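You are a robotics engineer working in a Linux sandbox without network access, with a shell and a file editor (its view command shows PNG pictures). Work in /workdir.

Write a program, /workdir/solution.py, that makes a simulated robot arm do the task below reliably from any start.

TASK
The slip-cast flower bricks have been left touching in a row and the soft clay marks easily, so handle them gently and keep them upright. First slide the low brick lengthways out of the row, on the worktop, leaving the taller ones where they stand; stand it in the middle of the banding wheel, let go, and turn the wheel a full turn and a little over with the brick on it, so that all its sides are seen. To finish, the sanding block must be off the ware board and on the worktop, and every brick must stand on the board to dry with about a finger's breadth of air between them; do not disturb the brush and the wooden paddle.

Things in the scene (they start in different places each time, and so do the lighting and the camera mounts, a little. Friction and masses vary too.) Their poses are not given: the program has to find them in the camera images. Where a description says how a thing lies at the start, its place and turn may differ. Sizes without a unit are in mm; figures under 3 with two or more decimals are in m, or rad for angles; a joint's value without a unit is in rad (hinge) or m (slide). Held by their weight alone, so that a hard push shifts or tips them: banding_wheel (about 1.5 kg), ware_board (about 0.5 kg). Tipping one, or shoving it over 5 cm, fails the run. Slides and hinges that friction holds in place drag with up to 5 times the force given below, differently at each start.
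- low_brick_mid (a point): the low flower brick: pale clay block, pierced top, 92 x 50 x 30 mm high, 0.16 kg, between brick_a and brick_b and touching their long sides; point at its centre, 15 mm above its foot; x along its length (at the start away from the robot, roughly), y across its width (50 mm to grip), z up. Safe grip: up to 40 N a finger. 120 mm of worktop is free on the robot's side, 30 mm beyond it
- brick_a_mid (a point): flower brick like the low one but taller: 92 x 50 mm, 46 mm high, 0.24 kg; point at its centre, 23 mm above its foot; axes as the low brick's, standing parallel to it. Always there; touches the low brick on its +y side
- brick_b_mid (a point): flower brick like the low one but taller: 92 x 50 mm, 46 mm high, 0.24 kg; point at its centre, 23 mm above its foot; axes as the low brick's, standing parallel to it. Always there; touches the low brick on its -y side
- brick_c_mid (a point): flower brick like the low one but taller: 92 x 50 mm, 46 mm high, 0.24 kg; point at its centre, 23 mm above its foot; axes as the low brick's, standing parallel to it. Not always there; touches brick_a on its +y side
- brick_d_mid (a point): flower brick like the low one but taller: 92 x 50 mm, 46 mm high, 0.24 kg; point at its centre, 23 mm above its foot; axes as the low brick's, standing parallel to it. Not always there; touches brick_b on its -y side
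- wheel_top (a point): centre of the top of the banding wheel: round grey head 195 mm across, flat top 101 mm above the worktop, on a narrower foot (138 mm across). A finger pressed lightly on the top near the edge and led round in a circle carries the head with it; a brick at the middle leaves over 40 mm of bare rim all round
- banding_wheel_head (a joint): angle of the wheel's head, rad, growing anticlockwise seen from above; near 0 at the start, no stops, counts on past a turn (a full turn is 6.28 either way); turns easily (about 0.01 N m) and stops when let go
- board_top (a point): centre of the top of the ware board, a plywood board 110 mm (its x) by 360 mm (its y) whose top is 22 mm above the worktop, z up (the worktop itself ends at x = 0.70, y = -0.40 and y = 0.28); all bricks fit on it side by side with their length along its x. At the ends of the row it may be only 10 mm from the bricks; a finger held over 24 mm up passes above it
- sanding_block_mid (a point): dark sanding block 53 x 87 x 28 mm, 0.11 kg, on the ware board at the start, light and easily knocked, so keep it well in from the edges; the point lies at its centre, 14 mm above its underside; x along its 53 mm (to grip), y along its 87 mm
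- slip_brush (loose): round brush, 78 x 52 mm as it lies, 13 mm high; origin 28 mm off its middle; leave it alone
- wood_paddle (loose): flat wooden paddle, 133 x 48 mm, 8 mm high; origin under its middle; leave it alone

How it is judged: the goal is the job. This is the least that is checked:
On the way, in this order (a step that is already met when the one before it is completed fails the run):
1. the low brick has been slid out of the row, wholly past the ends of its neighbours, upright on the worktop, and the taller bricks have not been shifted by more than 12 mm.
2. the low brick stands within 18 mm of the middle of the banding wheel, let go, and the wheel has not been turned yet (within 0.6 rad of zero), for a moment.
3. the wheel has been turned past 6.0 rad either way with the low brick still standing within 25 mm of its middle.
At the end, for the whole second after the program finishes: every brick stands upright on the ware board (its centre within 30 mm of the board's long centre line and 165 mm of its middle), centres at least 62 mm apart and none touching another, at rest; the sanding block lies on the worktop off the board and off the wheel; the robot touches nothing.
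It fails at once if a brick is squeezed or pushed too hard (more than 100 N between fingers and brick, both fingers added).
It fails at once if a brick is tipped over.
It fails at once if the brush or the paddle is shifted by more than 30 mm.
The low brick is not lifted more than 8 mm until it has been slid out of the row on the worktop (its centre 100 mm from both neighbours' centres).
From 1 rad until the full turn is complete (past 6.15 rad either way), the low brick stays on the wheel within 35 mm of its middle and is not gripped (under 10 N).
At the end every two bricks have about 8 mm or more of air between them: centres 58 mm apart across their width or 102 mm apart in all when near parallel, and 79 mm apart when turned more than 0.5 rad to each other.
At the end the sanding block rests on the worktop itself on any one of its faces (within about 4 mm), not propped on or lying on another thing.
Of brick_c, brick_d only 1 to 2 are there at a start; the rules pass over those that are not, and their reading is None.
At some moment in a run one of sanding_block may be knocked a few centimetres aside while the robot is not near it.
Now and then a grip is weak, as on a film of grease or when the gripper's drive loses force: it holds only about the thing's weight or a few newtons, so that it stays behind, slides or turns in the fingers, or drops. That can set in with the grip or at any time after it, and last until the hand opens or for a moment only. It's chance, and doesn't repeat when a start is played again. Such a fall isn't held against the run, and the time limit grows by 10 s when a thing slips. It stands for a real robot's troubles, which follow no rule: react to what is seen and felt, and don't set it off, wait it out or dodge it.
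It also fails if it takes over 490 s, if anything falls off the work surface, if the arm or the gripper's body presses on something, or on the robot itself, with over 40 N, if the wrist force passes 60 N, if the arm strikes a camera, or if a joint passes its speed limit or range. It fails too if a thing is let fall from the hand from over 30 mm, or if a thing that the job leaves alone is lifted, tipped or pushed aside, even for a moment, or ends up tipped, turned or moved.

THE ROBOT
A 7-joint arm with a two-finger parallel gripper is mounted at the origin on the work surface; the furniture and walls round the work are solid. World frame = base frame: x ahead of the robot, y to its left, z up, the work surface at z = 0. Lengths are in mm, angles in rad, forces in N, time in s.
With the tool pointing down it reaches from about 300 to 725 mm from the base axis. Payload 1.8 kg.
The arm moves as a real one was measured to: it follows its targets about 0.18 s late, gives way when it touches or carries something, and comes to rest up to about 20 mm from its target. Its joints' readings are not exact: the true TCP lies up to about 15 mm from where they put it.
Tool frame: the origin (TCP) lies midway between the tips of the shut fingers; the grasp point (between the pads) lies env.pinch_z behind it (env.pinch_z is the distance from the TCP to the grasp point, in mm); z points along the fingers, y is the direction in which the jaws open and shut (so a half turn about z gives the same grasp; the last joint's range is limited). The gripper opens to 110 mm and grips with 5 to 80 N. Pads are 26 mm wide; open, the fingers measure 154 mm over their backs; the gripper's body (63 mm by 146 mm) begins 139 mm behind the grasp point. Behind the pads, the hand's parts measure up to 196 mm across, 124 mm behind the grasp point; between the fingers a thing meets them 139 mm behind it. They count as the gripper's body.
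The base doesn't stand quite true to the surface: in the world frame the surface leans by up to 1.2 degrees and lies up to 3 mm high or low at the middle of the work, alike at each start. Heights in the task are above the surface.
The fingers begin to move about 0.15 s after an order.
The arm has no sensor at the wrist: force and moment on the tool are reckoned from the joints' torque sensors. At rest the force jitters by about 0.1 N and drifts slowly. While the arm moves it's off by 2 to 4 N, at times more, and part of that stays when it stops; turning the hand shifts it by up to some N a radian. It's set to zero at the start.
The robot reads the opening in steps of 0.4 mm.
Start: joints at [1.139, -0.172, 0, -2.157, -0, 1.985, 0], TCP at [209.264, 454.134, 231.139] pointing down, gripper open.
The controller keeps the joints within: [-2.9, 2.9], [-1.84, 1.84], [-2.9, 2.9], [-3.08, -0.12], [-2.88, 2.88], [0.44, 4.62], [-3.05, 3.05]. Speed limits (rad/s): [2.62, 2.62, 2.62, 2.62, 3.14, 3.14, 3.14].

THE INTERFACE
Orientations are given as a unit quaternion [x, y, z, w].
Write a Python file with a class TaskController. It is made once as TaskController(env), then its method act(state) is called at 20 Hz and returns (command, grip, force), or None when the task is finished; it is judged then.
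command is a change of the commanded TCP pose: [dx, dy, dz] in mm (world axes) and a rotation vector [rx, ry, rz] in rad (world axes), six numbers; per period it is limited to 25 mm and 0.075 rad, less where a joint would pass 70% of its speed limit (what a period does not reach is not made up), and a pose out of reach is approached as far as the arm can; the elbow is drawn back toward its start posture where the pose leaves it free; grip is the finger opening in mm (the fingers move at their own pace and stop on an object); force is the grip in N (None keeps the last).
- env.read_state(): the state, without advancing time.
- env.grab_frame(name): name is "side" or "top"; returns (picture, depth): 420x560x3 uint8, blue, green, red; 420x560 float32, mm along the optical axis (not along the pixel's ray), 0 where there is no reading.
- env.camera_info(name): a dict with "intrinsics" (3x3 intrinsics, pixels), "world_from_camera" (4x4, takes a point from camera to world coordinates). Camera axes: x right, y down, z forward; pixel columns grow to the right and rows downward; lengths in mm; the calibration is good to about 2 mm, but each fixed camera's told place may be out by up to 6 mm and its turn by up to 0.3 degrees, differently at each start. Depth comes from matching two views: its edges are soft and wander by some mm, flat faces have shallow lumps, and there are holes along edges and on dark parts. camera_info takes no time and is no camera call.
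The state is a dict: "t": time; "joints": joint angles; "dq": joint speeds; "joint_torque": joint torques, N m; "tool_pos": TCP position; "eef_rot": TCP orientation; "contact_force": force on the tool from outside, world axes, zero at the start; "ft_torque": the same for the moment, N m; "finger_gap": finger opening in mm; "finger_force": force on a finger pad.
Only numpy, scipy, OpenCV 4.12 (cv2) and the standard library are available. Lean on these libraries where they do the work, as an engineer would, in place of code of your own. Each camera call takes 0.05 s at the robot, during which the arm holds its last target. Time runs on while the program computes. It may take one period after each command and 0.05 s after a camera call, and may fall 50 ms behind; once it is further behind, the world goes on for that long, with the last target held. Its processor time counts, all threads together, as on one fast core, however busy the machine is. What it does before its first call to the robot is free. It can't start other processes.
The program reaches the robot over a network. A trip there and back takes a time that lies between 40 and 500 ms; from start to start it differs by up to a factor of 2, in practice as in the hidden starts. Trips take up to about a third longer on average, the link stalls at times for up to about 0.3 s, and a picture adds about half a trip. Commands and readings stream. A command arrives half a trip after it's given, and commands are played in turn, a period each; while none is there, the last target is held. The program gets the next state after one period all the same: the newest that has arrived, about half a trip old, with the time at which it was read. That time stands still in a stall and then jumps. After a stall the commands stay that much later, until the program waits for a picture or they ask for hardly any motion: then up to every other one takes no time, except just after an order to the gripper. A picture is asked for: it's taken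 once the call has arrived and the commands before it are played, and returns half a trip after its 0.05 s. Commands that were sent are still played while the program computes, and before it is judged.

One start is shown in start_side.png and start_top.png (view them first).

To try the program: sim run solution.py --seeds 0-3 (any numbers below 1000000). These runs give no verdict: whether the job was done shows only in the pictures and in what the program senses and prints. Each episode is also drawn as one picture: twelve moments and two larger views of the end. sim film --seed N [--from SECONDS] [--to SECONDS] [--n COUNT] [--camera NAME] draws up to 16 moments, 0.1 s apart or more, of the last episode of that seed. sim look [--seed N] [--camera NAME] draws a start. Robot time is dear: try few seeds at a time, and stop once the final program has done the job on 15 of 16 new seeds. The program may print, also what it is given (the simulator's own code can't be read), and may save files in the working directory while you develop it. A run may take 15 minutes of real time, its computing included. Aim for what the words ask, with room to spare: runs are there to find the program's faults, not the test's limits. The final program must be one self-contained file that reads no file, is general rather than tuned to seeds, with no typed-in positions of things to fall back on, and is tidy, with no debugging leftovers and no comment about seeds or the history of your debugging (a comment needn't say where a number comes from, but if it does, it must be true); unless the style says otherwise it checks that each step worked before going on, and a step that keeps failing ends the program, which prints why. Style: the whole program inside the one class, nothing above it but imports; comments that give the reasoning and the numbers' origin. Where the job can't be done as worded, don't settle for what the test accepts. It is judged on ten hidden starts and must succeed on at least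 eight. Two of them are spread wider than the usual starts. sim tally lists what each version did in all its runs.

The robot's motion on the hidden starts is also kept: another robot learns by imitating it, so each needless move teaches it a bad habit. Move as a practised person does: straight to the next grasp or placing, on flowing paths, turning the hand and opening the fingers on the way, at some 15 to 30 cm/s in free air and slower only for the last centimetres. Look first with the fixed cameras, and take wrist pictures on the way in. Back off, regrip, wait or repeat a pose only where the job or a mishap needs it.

View /workdir/start_side.png

View /workdir/start_top.png

```bash
cd /workdir; ls -la; sim --help; sim run --help; sim look --help; sim film --help; nproc; python3 -c "import matplotlib; print(1)"; python3 --version
```

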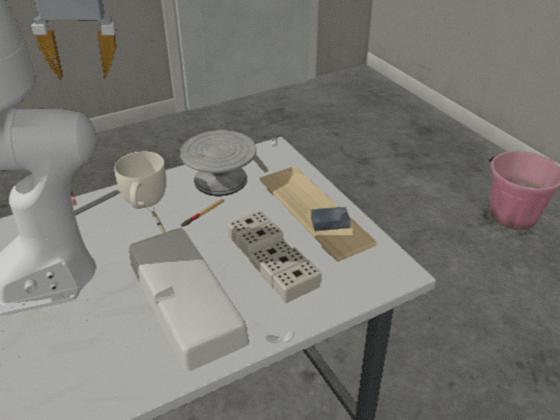

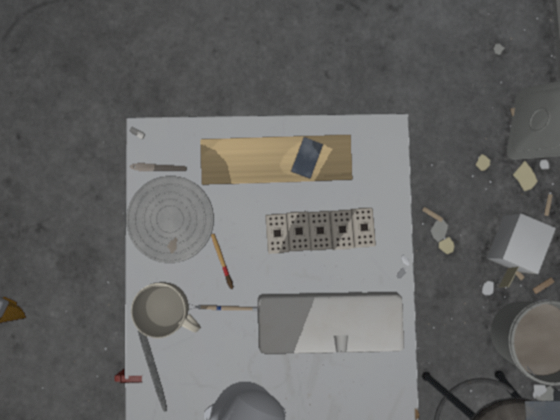

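```text
total 652
drwxr-xr-x  3 agent agent   4096 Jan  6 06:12 .
drwxr-xr-x 23 root  root    4096 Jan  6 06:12 ..
drwxr-xr-x  2 agent agent   4096 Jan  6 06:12 pics
-rw-r--r--  1 agent agent 370177 Jan  1  1970 start_side.png
-rw-r--r--  1 agent agent 278546 Jan  1  1970 start_top.png
usage: sim [-h] {run,look,film,tally} ...

positional arguments:
  {run,look,film,tally}

options:
  -h, --help            show this help message and exit
usage: sim run [-h] [--seeds SEEDS] [--film] program

positional arguments:
  program

options:
  -h, --help     show this help message and exit
  --seeds SEEDS
  --film
usage: sim look [-h] [--seed SEED] [--camera CAMERA]

options:
  -h, --help       show this help message and exit
  --seed SEED
  --camera CAMERA
usage: sim film [-h] [--seed SEED] [--from START] [--to STOP] [--n N]
                [--camera CAMERA]

options:
  -h, --help       show this help message and exit
  --seed SEED
  --from START
  --to STOP
  --n N
  --camera CAMERA
4
Python 3.13.15
Traceback (most recent call last):
  File "<string>", line 1, in <module>
    import matplotlib; print(1)
    ^^^^^^^^^^^^^^^^^
ModuleNotFoundError: No module named 'matplotlib'
```

```bash
cd /workdir; for s in 0 1 2 3 4 5; do sim look --seed $s; done; ls -la pics; sim tally
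```

```text
picture: /workdir/pics/look_1.png
picture: /workdir/pics/look_2.png
picture: /workdir/pics/look_3.png
picture: /workdir/pics/look_4.png
picture: /workdir/pics/look_5.png
picture: /workdir/pics/look_6.png
total 2276
drwxr-xr-x 2 agent agent   4096 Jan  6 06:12 .
drwxr-xr-x 3 agent agent   4096 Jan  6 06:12 ..
-rw-r--r-- 1 agent agent 380975 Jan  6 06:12 look_1.png
-rw-r--r-- 1 agent agent 380468 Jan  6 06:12 look_2.png
-rw-r--r-- 1 agent agent 381212 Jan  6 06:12 look_3.png
-rw-r--r-- 1 agent agent 387244 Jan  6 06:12 look_4.png
-rw-r--r-- 1 agent agent 387111 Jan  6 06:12 look_5.png
-rw-r--r-- 1 agent agent 390382 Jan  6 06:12 look_6.png
no runs yet
```

```bash
cd /workdir; for s in 0 1 2 3 4 5; do sim look --seed $s --camera top; done; python3 -c "
import cv2,numpy as np,glob
print(cv2.imread('pics/look_1.png').shape)
a=[cv2.imread(f'pics/look_{i}.png') for i in range(1,13)]
print([x.shape for x in a])
cv2.imwrite('m1.png',np.vstack([np.hstack(a[:3]),np.hstack(a[3:6])]))
cv2.imwrite('m2.png',np.vstack([np.hstack(a[6:9]),np.hstack(a[9:12])]))
"
```

View /workdir/m1.png

View /workdir/m2.png

```text
picture: /workdir/pics/look_7.png
picture: /workdir/pics/look_8.png
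picture: /workdir/pics/look_9.png
picture: /workdir/pics/look_10.png
picture: /workdir/pics/look_11.png
picture: /workdir/pics/look_12.png
(420, 560, 3)
[(420, 560, 3), (420, 560, 3), (420, 560, 3), (420, 560, 3), (420, 560, 3), (420, 560, 3), (420, 560, 3), (420, 560, 3), (420, 560, 3), (420, 560, 3), (420, 560, 3), (420, 560, 3)]
```

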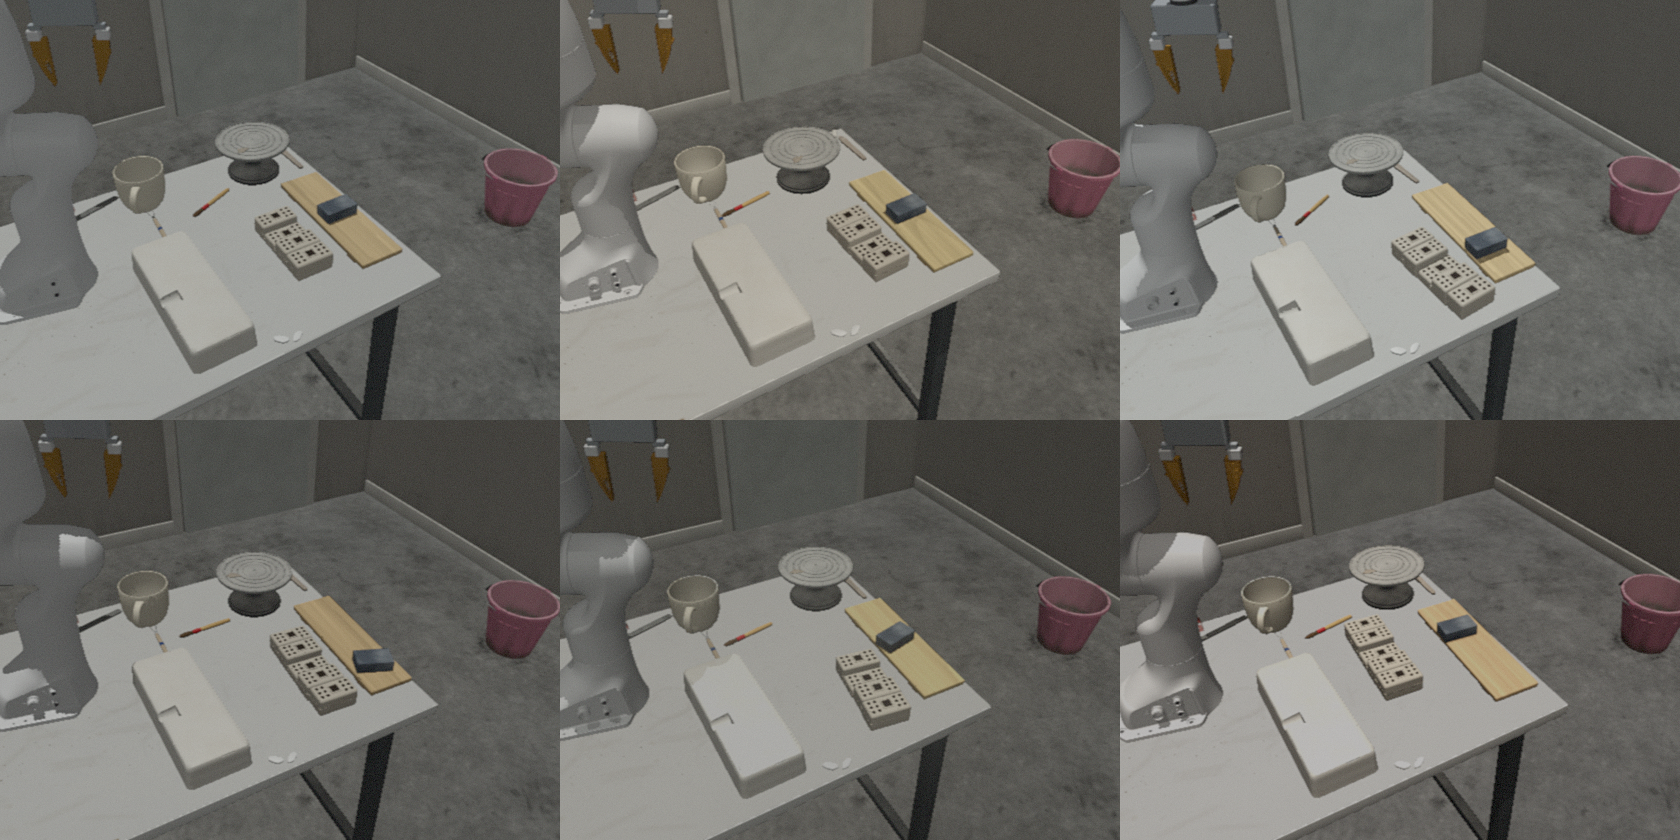

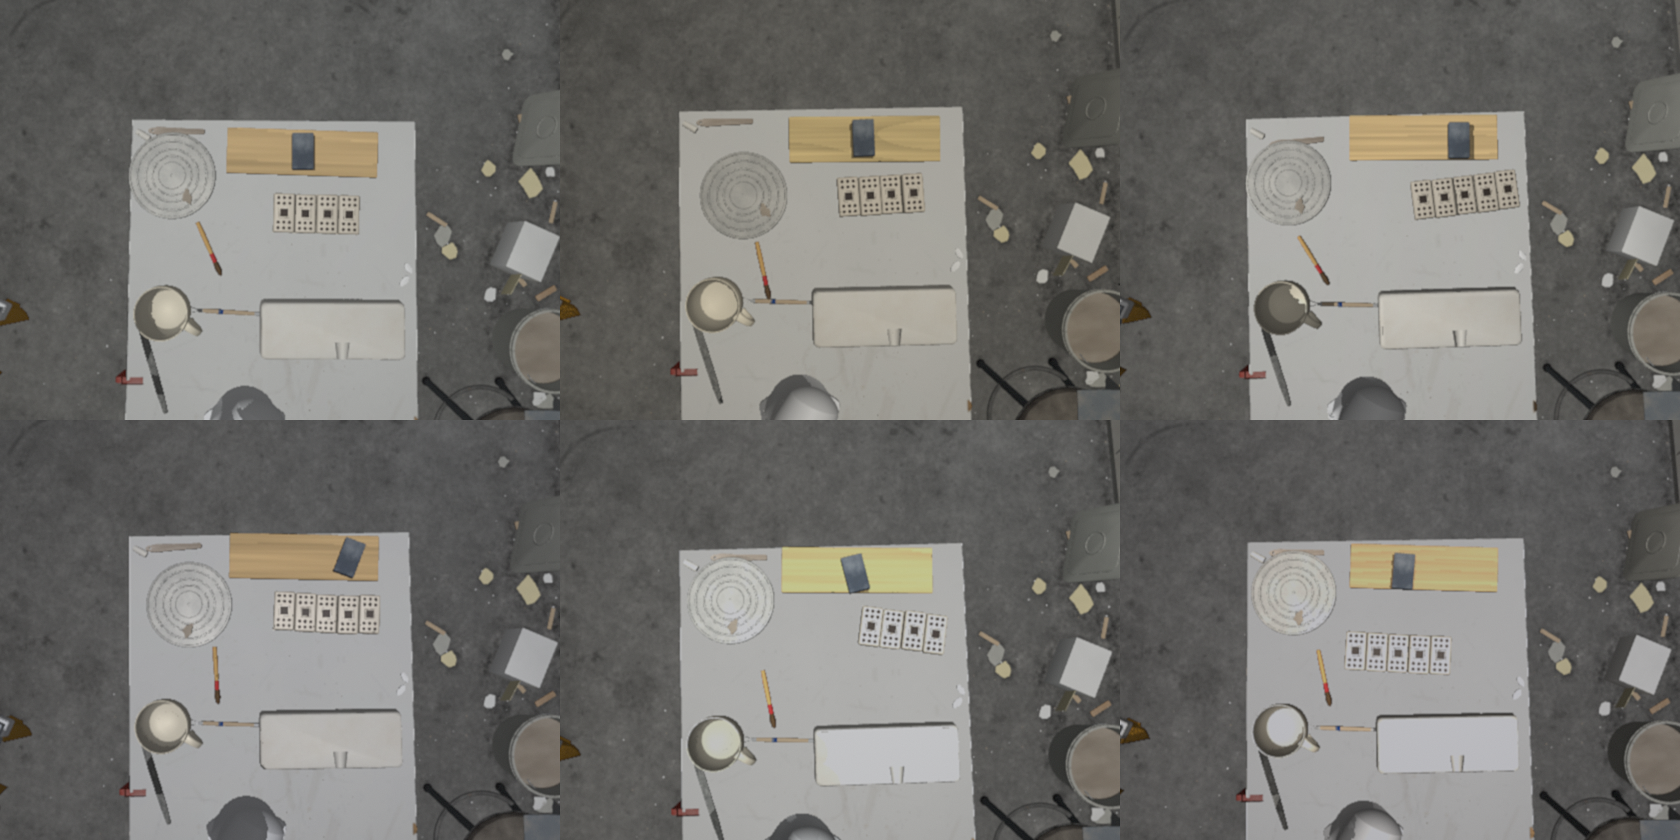

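```bash
cd /workdir; mkdir -p data; cat > probe.py <<'E'
import numpy as np, pickle, time, os
class TaskController:
    def __init__(s, env):
        s.env=env
    def act(s, st):
        e=s.env; d={'st':st,'pinch':e.pinch_z}
        for n in ('top','side'):
            d[n]=[e.grab_frame(n) for i in range(3)]
            d[n+'_info']=e.camera_info(n)
        print(st, e.pinch_z, e.read_state()['t'], [a for a in dir(e) if not a.startswith('_')]); print(d['top_info'],d['side_info'])
        pickle.dump(d,open('data/p_%d.pkl'%time.time_ns(),'wb'))
        return None
E
sim run probe.py --seeds 0-7; ls data pics
```

```text
seed 0: ran (4.64 s)
  peaks (forces smoothed over 0.04 s; joint_speed as a share of its limit): {'wrist_N': 0.06, 'joint_speed': 0.0}
  printed:
    {'t': 0.0, 'joints': array([ 1.13897814e+00, -1.69393929e-01,  3.21484726e-05, -2.15784859e+00,
            5.07030134e-08,  1.98514601e+00,  4.16599429e-05]), 'dq': array([-0.00233722, -0.00080899, -0.00176602, -0.00041846,  0.00099998,
            0.0029775 ,  0.00032849]), 'joint_torque': array([  0.45486485, -27.70610524,   0.3601272 ,  25.40833244,
             0.78061924,   2.69877595,   0.03509135]), 'tool_pos': array([208.97507622, 453.51834423, 229.44600715]), 'eef_rot': array([ 0.84217812,  0.53919688, -0.00139175,  0.00089433]), 'contact_force': array([0., 0., 0.]), 'ft_torque': array([-0.00164468, -0.00106384, -0.00247385]), 'finger_force': 0.0, 'finger_gap': 110.36999999999999} 18.9 3.175 ['IKError', 'camera_info', 'grab_frame', 'pinch_z', 'read_state']
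    {'intrinsics': array([[584.38840673,   0.        , 272.82057858],
           [  0.        , 584.38840673, 201.99737623],
           [  0.        ,   0.        ,   1.        ]]), 'world_from_camera': array([[ 2.65717248e-03, -9.96313376e-01,  8.57472790e-02,
             3.83683449e+02],
           [-9.99995476e-01, -2.76827370e-03, -1.17680298e-03,
            -6.05981716e+01],
           [ 1.40983649e-03, -8.57437641e-02, -9.96316225e-01,
             1.39567738e+03],
           [ 0.00000000e+00,  0.00000000e+00,  0.00000000e+00,
             1.00000000e+00]])} {'intrinsics': array([[575.93344371,   0.        , 279.03569828],
           [  0.        , 575.93344371, 199.49342182],
           [  0.        ,   0.        ,   1.        ]]), 'world_from_camera': array([[ 8.57730982e-01, -3.04614233e-01,  4.14134919e-01,
            -6.45384250e+01],
           [-5.14084399e-01, -5.02182483e-01,  6.95363203e-01,
            -1.00077338e+03],
           [-3.84622689e-03, -8.09334864e-01, -5.87334900e-01,
             8.55116337e+02],
           [ 0.00000000e+00,  0.00000000e+00,  0.00000000e+00,
             1.00000000e+00]])}
seed 1: ran (5.43 s)
  peaks (forces smoothed over 0.04 s; joint_speed as a share of its limit): {'wrist_N': 0.06, 'joint_speed': 0.0}
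  printed:
    {'t': 0.0, 'joints': array([ 1.13900494e+00, -1.69369367e-01, -5.22724563e-06, -2.15787526e+00,
            7.62152293e-06,  1.98521690e+00, -1.13132588e-05]), 'dq': array([-2.03470921e-03, -4.07270948e-05,  2.18077125e-03,  1.37116104e-03,
            1.25965838e-03,  1.40725100e-03,  9.21151911e-04]), 'joint_torque': array([  0.45571336, -27.69979149,   0.36316245,  25.41584825,
             0.78624345,   2.70120087,   0.03499249]), 'tool_pos': array([208.98157669, 453.52715699, 229.42732611]), 'eef_rot': array([ 0.84216738,  0.53921368, -0.00138707,  0.00088342]), 'contact_force': array([0., 0., 0.]), 'ft_torque': array([ 0.00244122, -0.00558541,  0.0016525 ]), 'finger_force': 0.0, 'finger_gap': 110.36999999999999} 18.9 3.9167 ['IKError', 'camera_info', 'grab_frame', 'pinch_z', 'read_state']
    {'intrinsics': array([[584.38840673,   0.        , 272.82057858],
           [  0.        , 584.38840673, 201.99737623],
           [  0.        ,   0.        ,   1.        ]]), 'world_from_camera': array([[-1.94052381e-02, -9.97936528e-01,  6.12055817e-02,
             3.83542898e+02],
           [-9.99798365e-01,  1.90524034e-02, -6.34314839e-03,
            -7.12879162e+01],
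           [ 5.16394605e-03, -6.13163308e-02, -9.98105025e-01,
             1.39118823e+03],
           [ 0.00000000e+00,  0.00000000e+00,  0.00000000e+00,
             1.00000000e+00]])} {'intrinsics': array([[575.93344371,   0.        , 279.03569828],
           [  0.        , 575.93344371, 199.49342182],
           [  0.        ,   0.        ,   1.        ]]), 'world_from_camera': array([[ 8.65003300e-01, -3.02937112e-01,  3.99997996e-01,
            -4.73894973e+01],
           [-5.01708565e-01, -5.34257884e-01,  6.80335968e-01,
            -9.95786199e+02],
           [ 7.60306966e-03, -7.89175278e-01, -6.14120977e-01,
             8.78641958e+02],
           [ 0.00000000e+00,  0.00000000e+00,  0.00000000e+00,
             1.00000000e+00]])}
seed 2: ran (4.77 s)
  peaks (forces smoothed over 0.04 s; joint_speed as a share of its limit): {'wrist_N': 0.06, 'joint_speed': 0.0}
  printed:
    {'t': 0.0, 'joints': array([ 1.13904102e+00, -1.69368450e-01,  1.20097698e-05, -2.15785109e+00,
           -2.15368089e-05,  1.98523840e+00,  6.54768958e-06]), 'dq': array([ 0.00102103,  0.00078465,  0.00118695, -0.00192659,  0.00100429,
            0.00035171,  0.00028169]), 'joint_torque': array([  0.45475095, -27.7055868 ,   0.35372605,  25.40826357,
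             0.78234896,   2.69920445,   0.02826203]), 'tool_pos': array([208.97272484, 453.55080257, 229.44013105]), 'eef_rot': array([ 0.84215475,  0.53923348, -0.00136022,  0.00088385]), 'contact_force': array([0., 0., 0.]), 'ft_torque': array([ 0.00061481,  0.00320752, -0.00174694]), 'finger_force': 0.0, 'finger_gap': 110.36999999999999} 18.9 3.2917 ['IKError', 'camera_info', 'grab_frame', 'pinch_z', 'read_state']
    {'intrinsics': array([[584.38840673,   0.        , 272.82057858],
           [  0.        , 584.38840673, 201.99737623],
           [  0.        ,   0.        ,   1.        ]]), 'world_from_camera': array([[-2.93143468e-02, -9.96100691e-01,  8.32110728e-02,
             3.69281756e+02],
           [-9.99554932e-01,  2.96729029e-02,  3.07530247e-03,
            -7.88179262e+01],
           [-5.53242500e-03, -8.30838877e-02, -9.96527200e-01,
             1.41979619e+03],
           [ 0.00000000e+00,  0.00000000e+00,  0.00000000e+00,
             1.00000000e+00]])} {'intrinsics': array([[575.93344371,   0.        , 279.03569828],
           [  0.        , 575.93344371, 199.49342182],
           [  0.        ,   0.        ,   1.        ]]), 'world_from_camera': array([[ 8.67131488e-01, -2.88838172e-01,  4.05777640e-01,
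            -4.22201693e+01],
           [-4.98078706e-01, -5.04103651e-01,  7.05547384e-01,
            -1.00083793e+03],
           [ 7.64973024e-04, -8.13911555e-01, -5.80988292e-01,
             8.73823123e+02],
           [ 0.00000000e+00,  0.00000000e+00,  0.00000000e+00,
             1.00000000e+00]])}
seed 3: ran (6.12 s)
  peaks (forces smoothed over 0.04 s; joint_speed as a share of its limit): {'wrist_N': 0.06, 'joint_speed': 0.0}
  printed:
    {'t': 0.0, 'joints': array([ 1.13901502e+00, -1.69373272e-01, -1.47584383e-05, -2.15785413e+00,
            4.36921906e-05,  1.98520277e+00,  1.49986587e-05]), 'dq': array([-5.87987859e-05,  1.19293174e-03, -4.61013987e-04, -1.44493603e-03,
            2.04995923e-06, -1.42169511e-03,  1.19170712e-05]), 'joint_torque': array([  0.46116105, -27.70289061,   0.35702239,  25.40249752,
             0.78218481,   2.70286911,   0.0363102 ]), 'tool_pos': array([208.97373382, 453.53577705, 229.43800954]), 'eef_rot': array([ 0.84217823,  0.53919676, -0.00139179,  0.00086592]), 'contact_force': array([0., 0., 0.]), 'ft_torque': array([-0.00162474, -0.00225868, -0.00345392]), 'finger_force': 0.0, 'finger_gap': 110.36999999999999} 18.9 4.5667 ['IKError', 'camera_info', 'grab_frame', 'pinch_z', 'read_state']
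    {'intrinsics': array([[584.38840673,   0.        , 272.82057858],
           [  0.        , 584.38840673, 201.99737623],
           [  0.        ,   0.        ,   1.        ]]), 'world_from_camera': array([[-1.24511493e-02, -9.97537501e-01,  6.90210374e-02,
             3.84623721e+02],
           [-9.99916067e-01,  1.26686114e-02,  2.71382068e-03,
            -7.92431115e+01],
           [-3.58153860e-03, -6.89814541e-02, -9.97611513e-01,
             1.41499674e+03],
           [ 0.00000000e+00,  0.00000000e+00,  0.00000000e+00,
             1.00000000e+00]])} {'intrinsics': array([[575.93344371,   0.        , 279.03569828],
           [  0.        , 575.93344371, 199.49342182],
           [  0.        ,   0.        ,   1.        ]]), 'world_from_camera': array([[ 8.72694613e-01, -2.59368557e-01,  4.13681115e-01,
            -6.52023179e+01],
           [-4.86501948e-01, -5.33866129e-01,  6.91594398e-01,
            -1.00329399e+03],
           [ 4.14724945e-02, -8.04807373e-01, -5.92085403e-01,
             8.70092267e+02],
           [ 0.00000000e+00,  0.00000000e+00,  0.00000000e+00,
             1.00000000e+00]])}
seed 4: ran (6.12 s)
  peaks (forces smoothed over 0.04 s; joint_speed as a share of its limit): {'wrist_N': 0.06, 'joint_speed': 0.0}
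  printed:
    {'t': 0.0, 'joints': array([ 1.13901126e+00, -1.69368239e-01,  4.44175777e-06, -2.15783264e+00,
            1.32121014e-05,  1.98520095e+00, -4.31600036e-05]), 'dq': array([-8.66646860e-04, -8.70881026e-04, -1.00248521e-03,  6.94289371e-05,
            7.95453028e-04, -5.77388380e-04,  6.55341943e-06]), 'joint_torque': array([ 4.57016745e-01, -2.77106965e+01,  3.54715138e-01,  2.54094214e+01,
            7.79312607e-01,  2.70751638e+00,  2.67325206e-02]), 'tool_pos': array([208.97837977, 453.54251027, 229.44546555]), 'eef_rot': array([ 0.84215515,  0.53923282, -0.00137726,  0.00087505]), 'contact_force': array([0., 0., 0.]), 'ft_torque': array([ 0.00641537, -0.00460778,  0.00688937]), 'finger_force': 0.0, 'finger_gap': 110.36999999999999} 18.9 4.5667 ['IKError', 'camera_info', 'grab_frame', 'pinch_z', 'read_state']
    {'intrinsics': array([[584.38840673,   0.        , 272.82057858],
           [  0.        , 584.38840673, 201.99737623],
           [  0.        ,   0.        ,   1.        ]]), 'world_from_camera': array([[-3.30290641e-02, -9.95587227e-01,  8.78359475e-02,
             3.85795701e+02],
           [-9.99439400e-01,  3.24194175e-02, -8.35865137e-03,
            -7.30805498e+01],
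           [ 5.47417628e-03, -8.80627851e-02, -9.96099884e-01,
             1.38782683e+03],
           [ 0.00000000e+00,  0.00000000e+00,  0.00000000e+00,
             1.00000000e+00]])} {'intrinsics': array([[575.93344371,   0.        , 279.03569828],
           [  0.        , 575.93344371, 199.49342182],
           [  0.        ,   0.        ,   1.        ]]), 'world_from_camera': array([[ 8.64584676e-01, -2.75962843e-01,  4.19926002e-01,
            -5.83809077e+01],
           [-5.01427429e-01, -5.28069150e-01,  6.85356481e-01,
            -9.94515889e+02],
           [ 3.26170442e-02, -8.03111127e-01, -5.94935834e-01,
             8.79000489e+02],
           [ 0.00000000e+00,  0.00000000e+00,  0.00000000e+00,
             1.00000000e+00]])}
seed 5: ran (6.12 s)
  peaks (forces smoothed over 0.04 s; joint_speed as a share of its limit): {'wrist_N': 0.06, 'joint_speed': 0.0}
  printed:
    {'t': 0.0, 'joints': array([ 1.13901704e+00, -1.69396657e-01, -2.52695864e-06, -2.15789500e+00,
            1.83032883e-05,  1.98516727e+00, -5.12772859e-05]), 'dq': array([-0.00128319, -0.00178598,  0.0005763 , -0.0004507 ,  0.0009139 ,
           -0.00277209, -0.00119284]), 'joint_torque': array([  0.4596502 , -27.71223005,   0.36050179,  25.39959134,
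             0.77817328,   2.69763644,   0.03766789]), 'tool_pos': array([208.96257603, 453.51065537, 229.42734081]), 'eef_rot': array([ 0.84215376,  0.53923489, -0.00140731,  0.00089082]), 'contact_force': array([0., 0., 0.]), 'ft_torque': array([-0.00054217,  0.00145122,  0.00232633]), 'finger_force': 0.0, 'finger_gap': 110.36999999999999} 18.9 4.5667 ['IKError', 'camera_info', 'grab_frame', 'pinch_z', 'read_state']
    {'intrinsics': array([[584.38840673,   0.        , 272.82057858],
           [  0.        , 584.38840673, 201.99737623],
           [  0.        ,   0.        ,   1.        ]]), 'world_from_camera': array([[-1.99044448e-02, -9.95383182e-01,  9.38942726e-02,
             3.59662655e+02],
           [-9.99800227e-01,  1.96453379e-02, -3.68318063e-03,
            -7.29016607e+01],
           [ 1.82159135e-03, -9.39488268e-02, -9.95575361e-01,
             1.41735545e+03],
           [ 0.00000000e+00,  0.00000000e+00,  0.00000000e+00,
             1.00000000e+00]])} {'intrinsics': array([[575.93344371,   0.        , 279.03569828],
           [  0.        , 575.93344371, 199.49342182],
           [  0.        ,   0.        ,   1.        ]]), 'world_from_camera': array([[ 8.78486209e-01, -2.81277224e-01,  3.86193091e-01,
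            -3.61736515e+01],
           [-4.77766861e-01, -5.15672750e-01,  7.11210547e-01,
            -1.00597754e+03],
           [-8.98075097e-04, -8.09298918e-01, -5.87396335e-01,
             8.64725883e+02],
           [ 0.00000000e+00,  0.00000000e+00,  0.00000000e+00,
             1.00000000e+00]])}
seed 6: ran (6.12 s)
  peaks (forces smoothed over 0.04 s; joint_speed as a share of its limit): {'wrist_N': 0.06, 'joint_speed': 0.0}
  printed:
    {'t': 0.0, 'joints': array([ 1.13897574e+00, -1.69401059e-01, -3.49497803e-06, -2.15786563e+00,
           -3.04434512e-05,  1.98523377e+00, -4.90683871e-06]), 'dq': array([-0.00013216, -0.00103283, -0.00071292,  0.00022244,  0.00042309,
           -0.00070378,  0.00020246]), 'joint_torque': array([  0.46237111, -27.70011866,   0.36039665,  25.40946507,
             0.77538339,   2.7024408 ,   0.03058435]), 'tool_pos': array([209.00943825, 453.52895904, 229.44915856]), 'eef_rot': array([ 0.84217242,  0.53920591, -0.00135311,  0.0008825 ]), 'contact_force': array([0., 0., 0.]), 'ft_torque': array([0.0028224 , 0.0010271 , 0.00130905]), 'finger_force': 0.0, 'finger_gap': 110.36999999999999} 18.9 4.5667 ['IKError', 'camera_info', 'grab_frame', 'pinch_z', 'read_state']
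    {'intrinsics': array([[584.38840673,   0.        , 272.82057858],
           [  0.        , 584.38840673, 201.99737623],
           [  0.        ,   0.        ,   1.        ]]), 'world_from_camera': array([[ 2.39372753e-02, -9.96457370e-01,  8.06208207e-02,
             3.67424748e+02],
           [-9.99709427e-01, -2.36300865e-02,  4.76236700e-03,
            -9.16254980e+01],
           [-2.84041873e-03, -8.07113926e-02, -9.96733466e-01,
             1.41839419e+03],
           [ 0.00000000e+00,  0.00000000e+00,  0.00000000e+00,
             1.00000000e+00]])} {'intrinsics': array([[575.93344371,   0.        , 279.03569828],
           [  0.        , 575.93344371, 199.49342182],
           [  0.        ,   0.        ,   1.        ]]), 'world_from_camera': array([[ 8.71930423e-01, -2.73736292e-01,  4.05962781e-01,
            -6.21402454e+01],
           [-4.89156976e-01, -5.23426175e-01,  6.97675062e-01,
            -1.00583849e+03],
           [ 2.15125616e-02, -8.06903638e-01, -5.90291223e-01,
             8.79383567e+02],
           [ 0.00000000e+00,  0.00000000e+00,  0.00000000e+00,
             1.00000000e+00]])}
seed 7: ran (6.11 s)
  peaks (forces smoothed over 0.04 s; joint_speed as a share of its limit): {'wrist_N': 0.06, 'joint_speed': 0.0}
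  printed:
    {'t': 0.0, 'joints': array([ 1.13898556e+00, -1.69367325e-01, -9.20535816e-06, -2.15790530e+00,
            1.34281493e-05,  1.98517595e+00, -6.31557833e-06]), 'dq': array([-0.00017489,  0.00022935,  0.00164486, -0.00160403,  0.00076436,
            0.00064631, -0.00076812]), 'joint_torque': array([  0.46782004, -27.70996479,   0.3498959 ,  25.41530778,
             0.77884838,   2.69198802,   0.03555539]), 'tool_pos': array([208.97913653, 453.49814916, 229.40859754]), 'eef_rot': array([ 0.8421756 ,  0.53920074, -0.00141944,  0.00090057]), 'contact_force': array([0., 0., 0.]), 'ft_torque': array([-0.00344523,  0.00230722,  0.0062504 ]), 'finger_force': 0.0, 'finger_gap': 110.36999999999999} 18.9 4.5583 ['IKError', 'camera_info', 'grab_frame', 'pinch_z', 'read_state']
    {'intrinsics': array([[584.38840673,   0.        , 272.82057858],
           [  0.        , 584.38840673, 201.99737623],
           [  0.        ,   0.        ,   1.        ]]), 'world_from_camera': array([[-1.62906631e-02, -9.97587077e-01,  6.74880611e-02,
             3.84923440e+02],
           [-9.99526980e-01,  1.44870825e-02, -2.71282202e-02,
            -6.23616796e+01],
           [ 2.60850568e-02, -6.78980746e-02, -9.97351203e-01,
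             1.38793614e+03],
           [ 0.00000000e+00,  0.00000000e+00,  0.00000000e+00,
             1.00000000e+00]])} {'intrinsics': array([[575.93344371,   0.        , 279.03569828],
           [  0.        , 575.93344371, 199.49342182],
           [  0.        ,   0.        ,   1.        ]]), 'world_from_camera': array([[ 8.77277232e-01, -2.50966430e-01,  4.09146074e-01,
            -6.26324898e+01],
           [-4.78785111e-01, -5.17761920e-01,  7.09004521e-01,
            -1.01978808e+03],
           [ 3.39039232e-02, -8.17886572e-01, -5.74379734e-01,
             8.49404436e+02],
           [ 0.00000000e+00,  0.00000000e+00,  0.00000000e+00,
             1.00000000e+00]])}
8 run
data:
p_1799215991964431958.pkl
p_1799215992000354157.pkl
p_1799215992277597562.pkl
p_1799215993284480173.pkl
p_1799216002436474459.pkl
p_1799216002662713435.pkl
p_1799216004703698987.pkl
p_1799216005622010692.pkl

pics:
look_1.png
look_10.png
look_11.png
look_12.png
look_2.png
look_3.png
look_4.png
look_5.png
look_6.png
look_7.png
look_8.png
look_9.png
```

```bash
cd /workdir; cat > lib.py <<'E'
import numpy as np, pickle, glob, cv2
def load():
    D=[pickle.load(open(f,'rb')) for f in glob.glob('data/p_*.pkl')]
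    keys=[383.68,383.54,369.28,384.62,385.79,359.66,367.42,384.92]
    return [min(D,key=lambda d:abs(d['top_info']['world_from_camera'][0,3]-k)) for k in keys]
def cloud(dep,info):
    K=info['intrinsics'];T=info['world_from_camera']
    v,u=np.mgrid[:420,:560]
    P=np.stack([(u-K[0,2])/K[0,0]*dep,(v-K[1,2])/K[1,1]*dep,dep],-1)
    return P@T[:3,:3].T+T[:3,3]
E
python3 -c "
from lib import *
D=load()
for nm,sl in (('top',np.s_[100:370,110:430]),('side',np.s_[110:380,130:450])):
  rows=[]
  for d in (D[0],D[7]):
    im,dep=d[nm][0];P=cloud(dep,d[nm+'_info'])
    h=cv2.applyColorMap(np.clip((P[...,2]+15)*255/80,0,255).astype('u1'),cv2.COLORMAP_TURBO);h[dep==0]=0
    rows.append(cv2.resize(np.hstack([im[sl],h[sl]]),None,fx=3,fy=3,interpolation=cv2.INTER_NEAREST))
    a=d[nm][1][1];m=(a>0)&(dep>0);print(np.std((a-dep)[m&(abs(P[...,2])<20)]))
  cv2.imwrite(f'm_{nm}.png',np.vstack(rows))
"
```

View /workdir/m_top.png

View /workdir/m_side.png

```text
5.37858
5.3115296
5.8631415
6.015834
```

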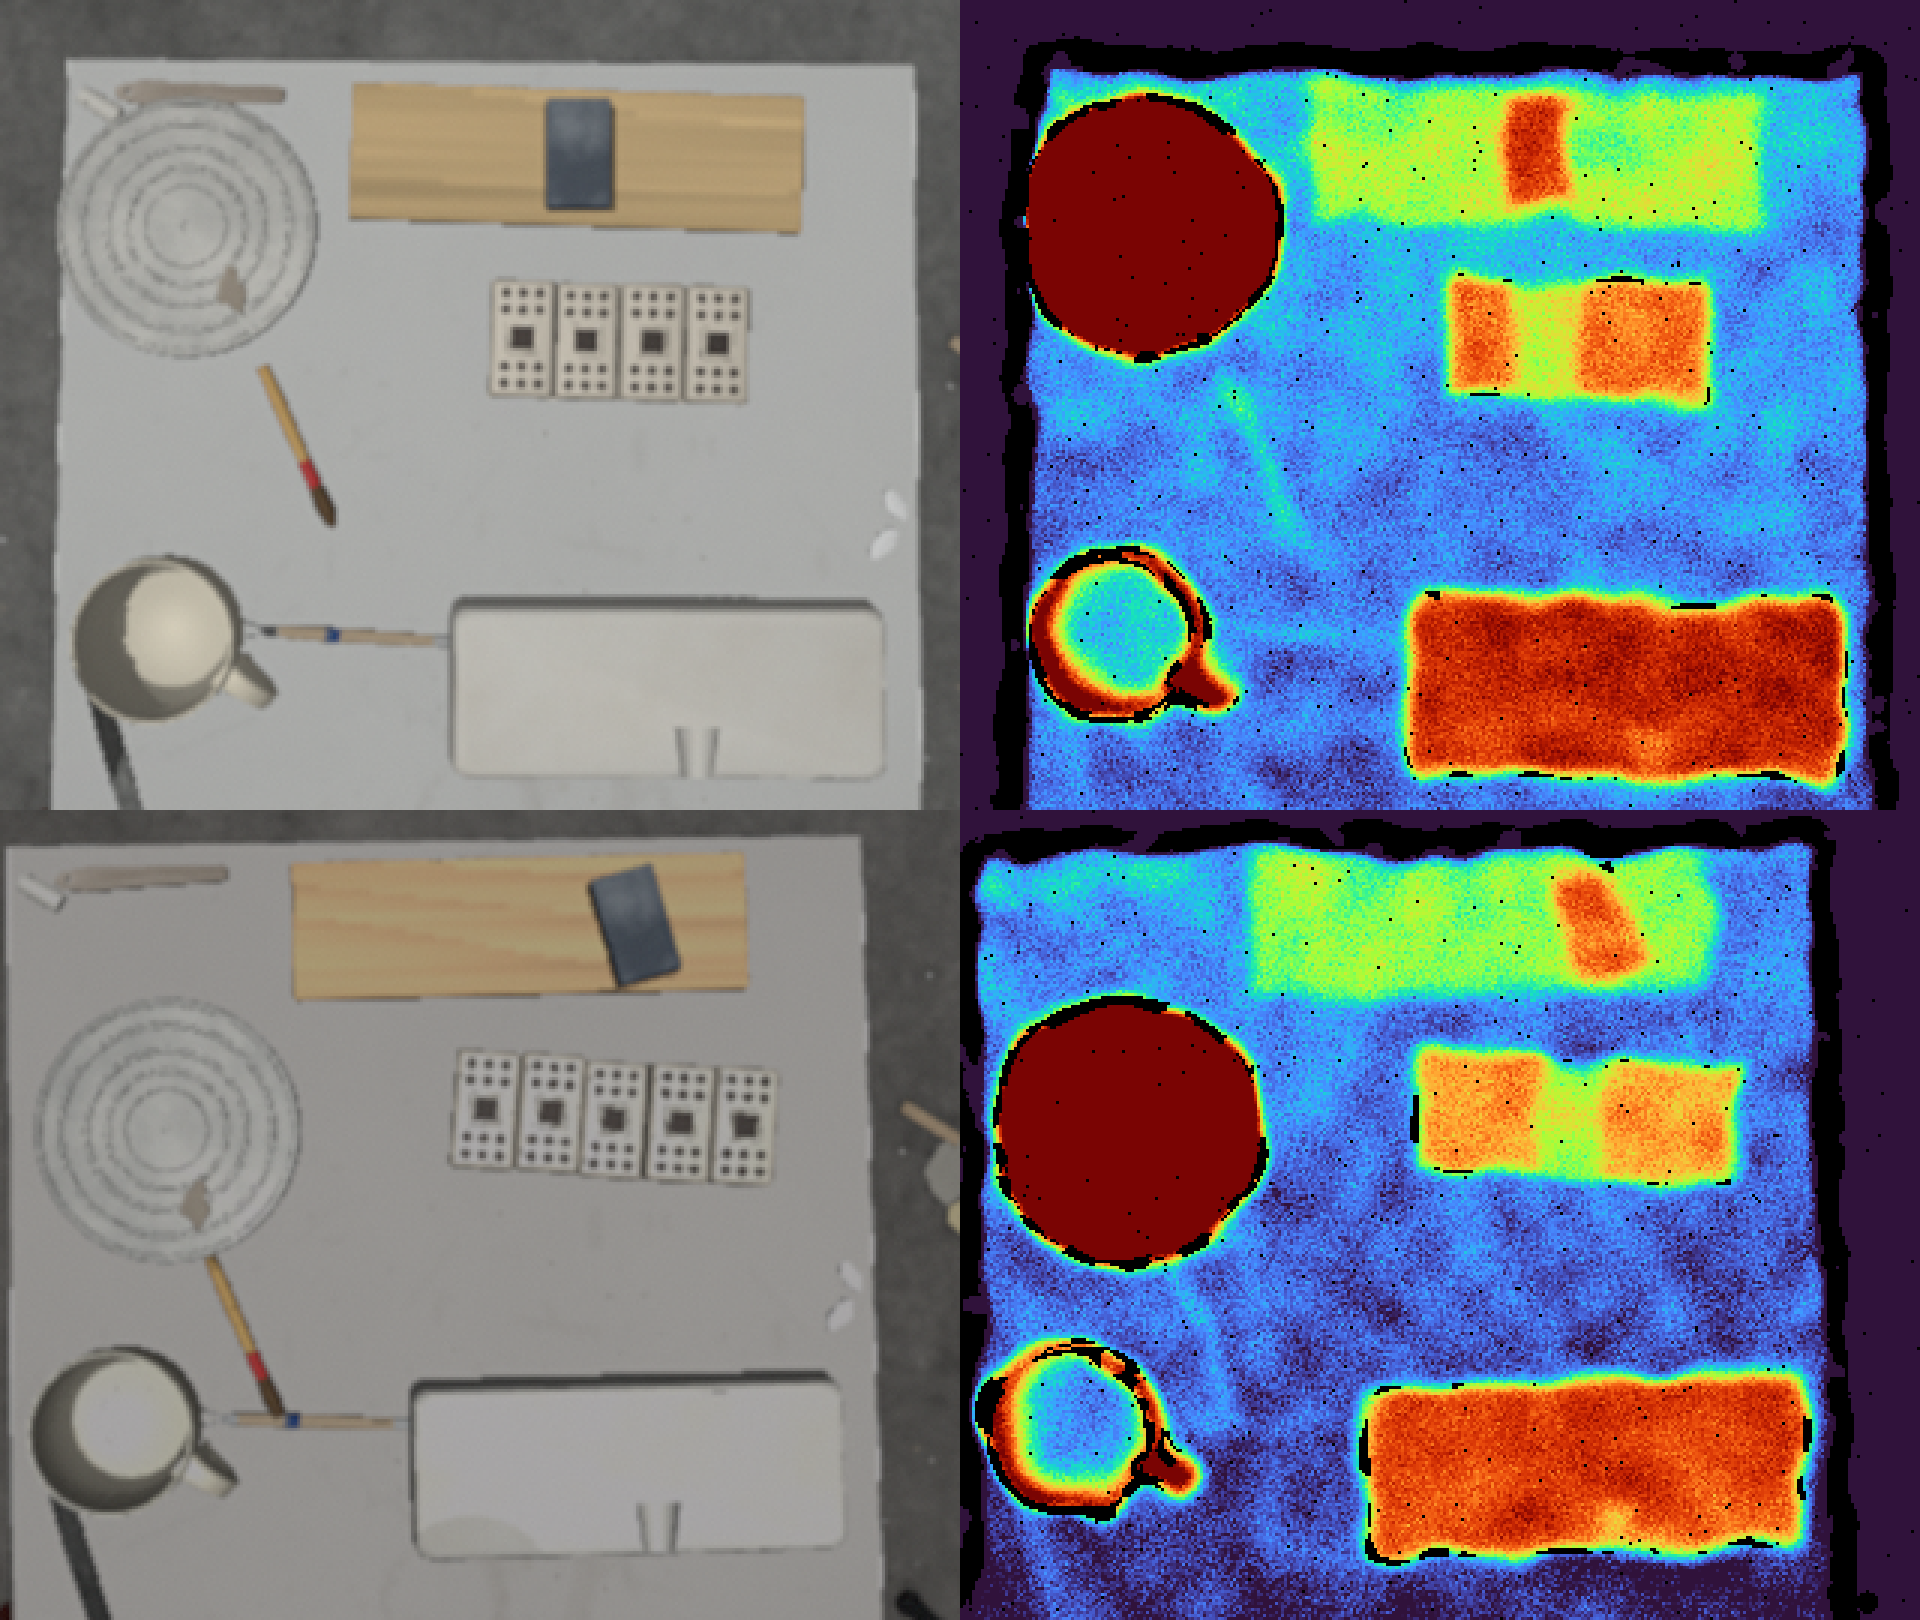

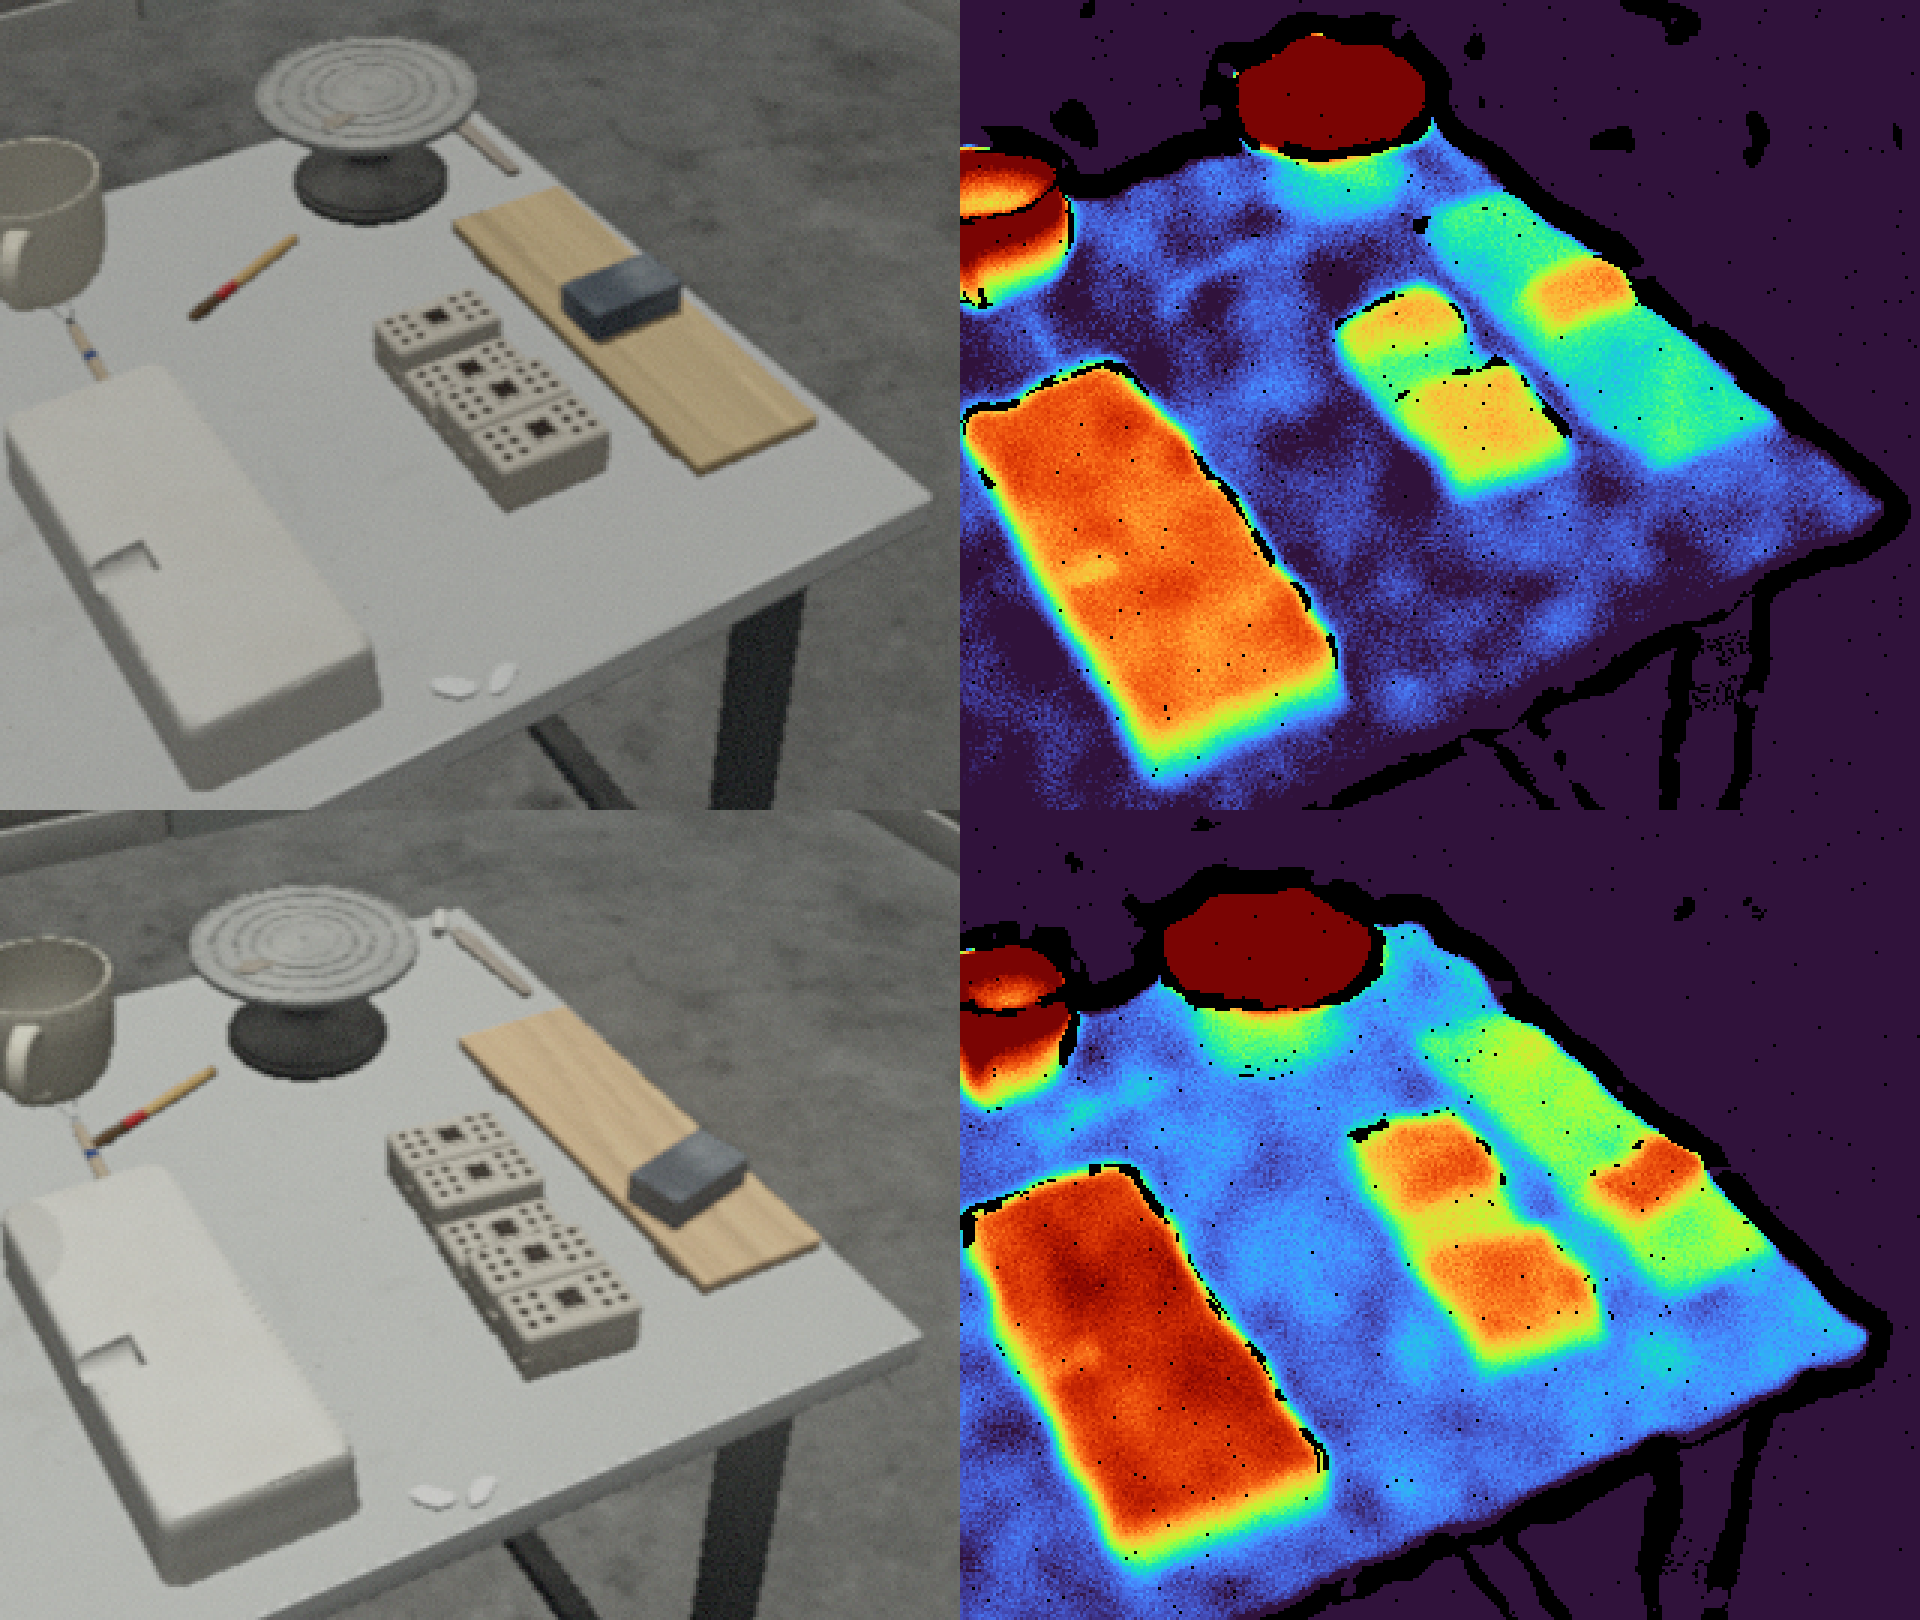

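```bash
cd /workdir; cat > exp1.py <<'E'
import numpy as np, pickle, time
from scipy.spatial.transform import Rotation as R
class TaskController:
    def __init__(s, env):
        s.env=env; s.g=None; s.log=[]; s.pics=[]; s.grip=110
    def act(s, st):
        s.st=st
        if s.g is None:
            s.p=st['tool_pos'].copy(); s.R=R.from_quat(st['eef_rot']); s.g=s.run()
        c=next(s.g,None)
        s.log.append((st,s.p.copy(),s.R.as_quat()))
        if c is None:
            pickle.dump(dict(log=s.log,pics=s.pics,info={n:s.env.camera_info(n) for n in('top','side')}),open('data/e1_%d.pkl'%round(100*s.env.camera_info('top')['world_from_camera'][0,3]),'wb'))
        return c
    def mv(s,p,az,T,hold=1.2):
        p=np.array(p,float);p0=s.p.copy();R0=s.R
        R1=R.from_euler('z',az+np.pi/2)*R.from_euler('x',np.pi)
        rv=(R1*R0.inv()).as_rotvec();n=int(T*20)
        for i in range(1,n+1):
            u=i/n;u=u*u*(3-2*u)
            q=p0+(p-p0)*u;Rn=R.from_rotvec(rv*u)*R0
            c=np.r_[q-s.p,(Rn*s.R.inv()).as_rotvec()];s.p=q;s.R=Rn
            yield c,s.grip,20
        for i in range(int(hold*20)): yield np.zeros(6),s.grip,20
    def pic(s):
        d={n:s.env.grab_frame(n) for n in('top','side')};d['st']=s.env.read_state();d['i']=len(s.log);s.pics.append(d)
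    def run(s):
        s.pic()
        for p,az,T in [((420,250,200),0,2),((480,50,160),0,1.5),((500,-170,90),0,1.6),((500,-300,90),0,1.2),((640,-250,100),0,1.2),((640,-50,100),0,1.4),((560,170,160),0,1.6),((400,-150,90),-1.57,2.2),((400,-150,90),0,1.6)]:
            yield from s.mv(p,az,T); s.pic()
        for d in [(2,0,0),(2,0,0),(2,0,0),(-2,0,0),(-2,0,0),(-2,0,0),(0,3,0),(0,3,0),(0,-3,0),(0,-3,0)]:
            yield from s.mv(s.p+d,0,.1,.6)
        s.grip=0
        yield from s.mv((400,-150,35),0,1.2); s.pic()
        f0=s.st['contact_force'][2]
        for i in range(140):
            if s.st['contact_force'][2]-f0>12:break
            s.p[2]-=.5
            yield np.array([0,0,-.5,0,0,0]),0,20
        yield from s.mv(s.p,0,.1,.6);s.pic()
        yield from s.mv(s.p+[0,0,25],0,2.5)
        yield from s.mv((570,170,170),0,2)
        for i in range(160):
            a=i/140*2*np.pi;q=np.array([570+75*np.sin(a),170-75+75*np.cos(a),170]);c=np.r_[q-s.p,0,0,0];s.p=q
            yield c,0,20
        yield from s.mv(s.p,0,.1,.6);s.pic()
E
sim run exp1.py --seeds 0-1; ls data pics
```

```text
seed 0: ran (72.93 s, 0.07 s of it while the program computed)
  peaks (forces smoothed over 0.04 s; joint_speed as a share of its limit): {'wrist_N': 19.31, 'joint_speed': 0.46}
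seed 1: ran (76.01 s, 0.05 s of it while the program computed)
  peaks (forces smoothed over 0.04 s; joint_speed as a share of its limit): {'wrist_N': 19.83, 'joint_speed': 0.46}
seed 0 drawn, picture: /workdir/pics/film_10_0.png
seed 1 drawn, picture: /workdir/pics/film_10_1.png
2 run
data:
e1_38354.pkl
e1_38368.pkl
p_1799215991964431958.pkl
p_1799215992000354157.pkl
p_1799215992277597562.pkl
p_1799215993284480173.pkl
p_1799216002436474459.pkl
p_1799216002662713435.pkl
p_1799216004703698987.pkl
p_1799216005622010692.pkl

pics:
film_10_0.png
film_10_1.png
look_1.png
look_10.png
look_11.png
look_12.png
look_2.png
look_3.png
look_4.png
look_5.png
look_6.png
look_7.png
look_8.png
look_9.png
```

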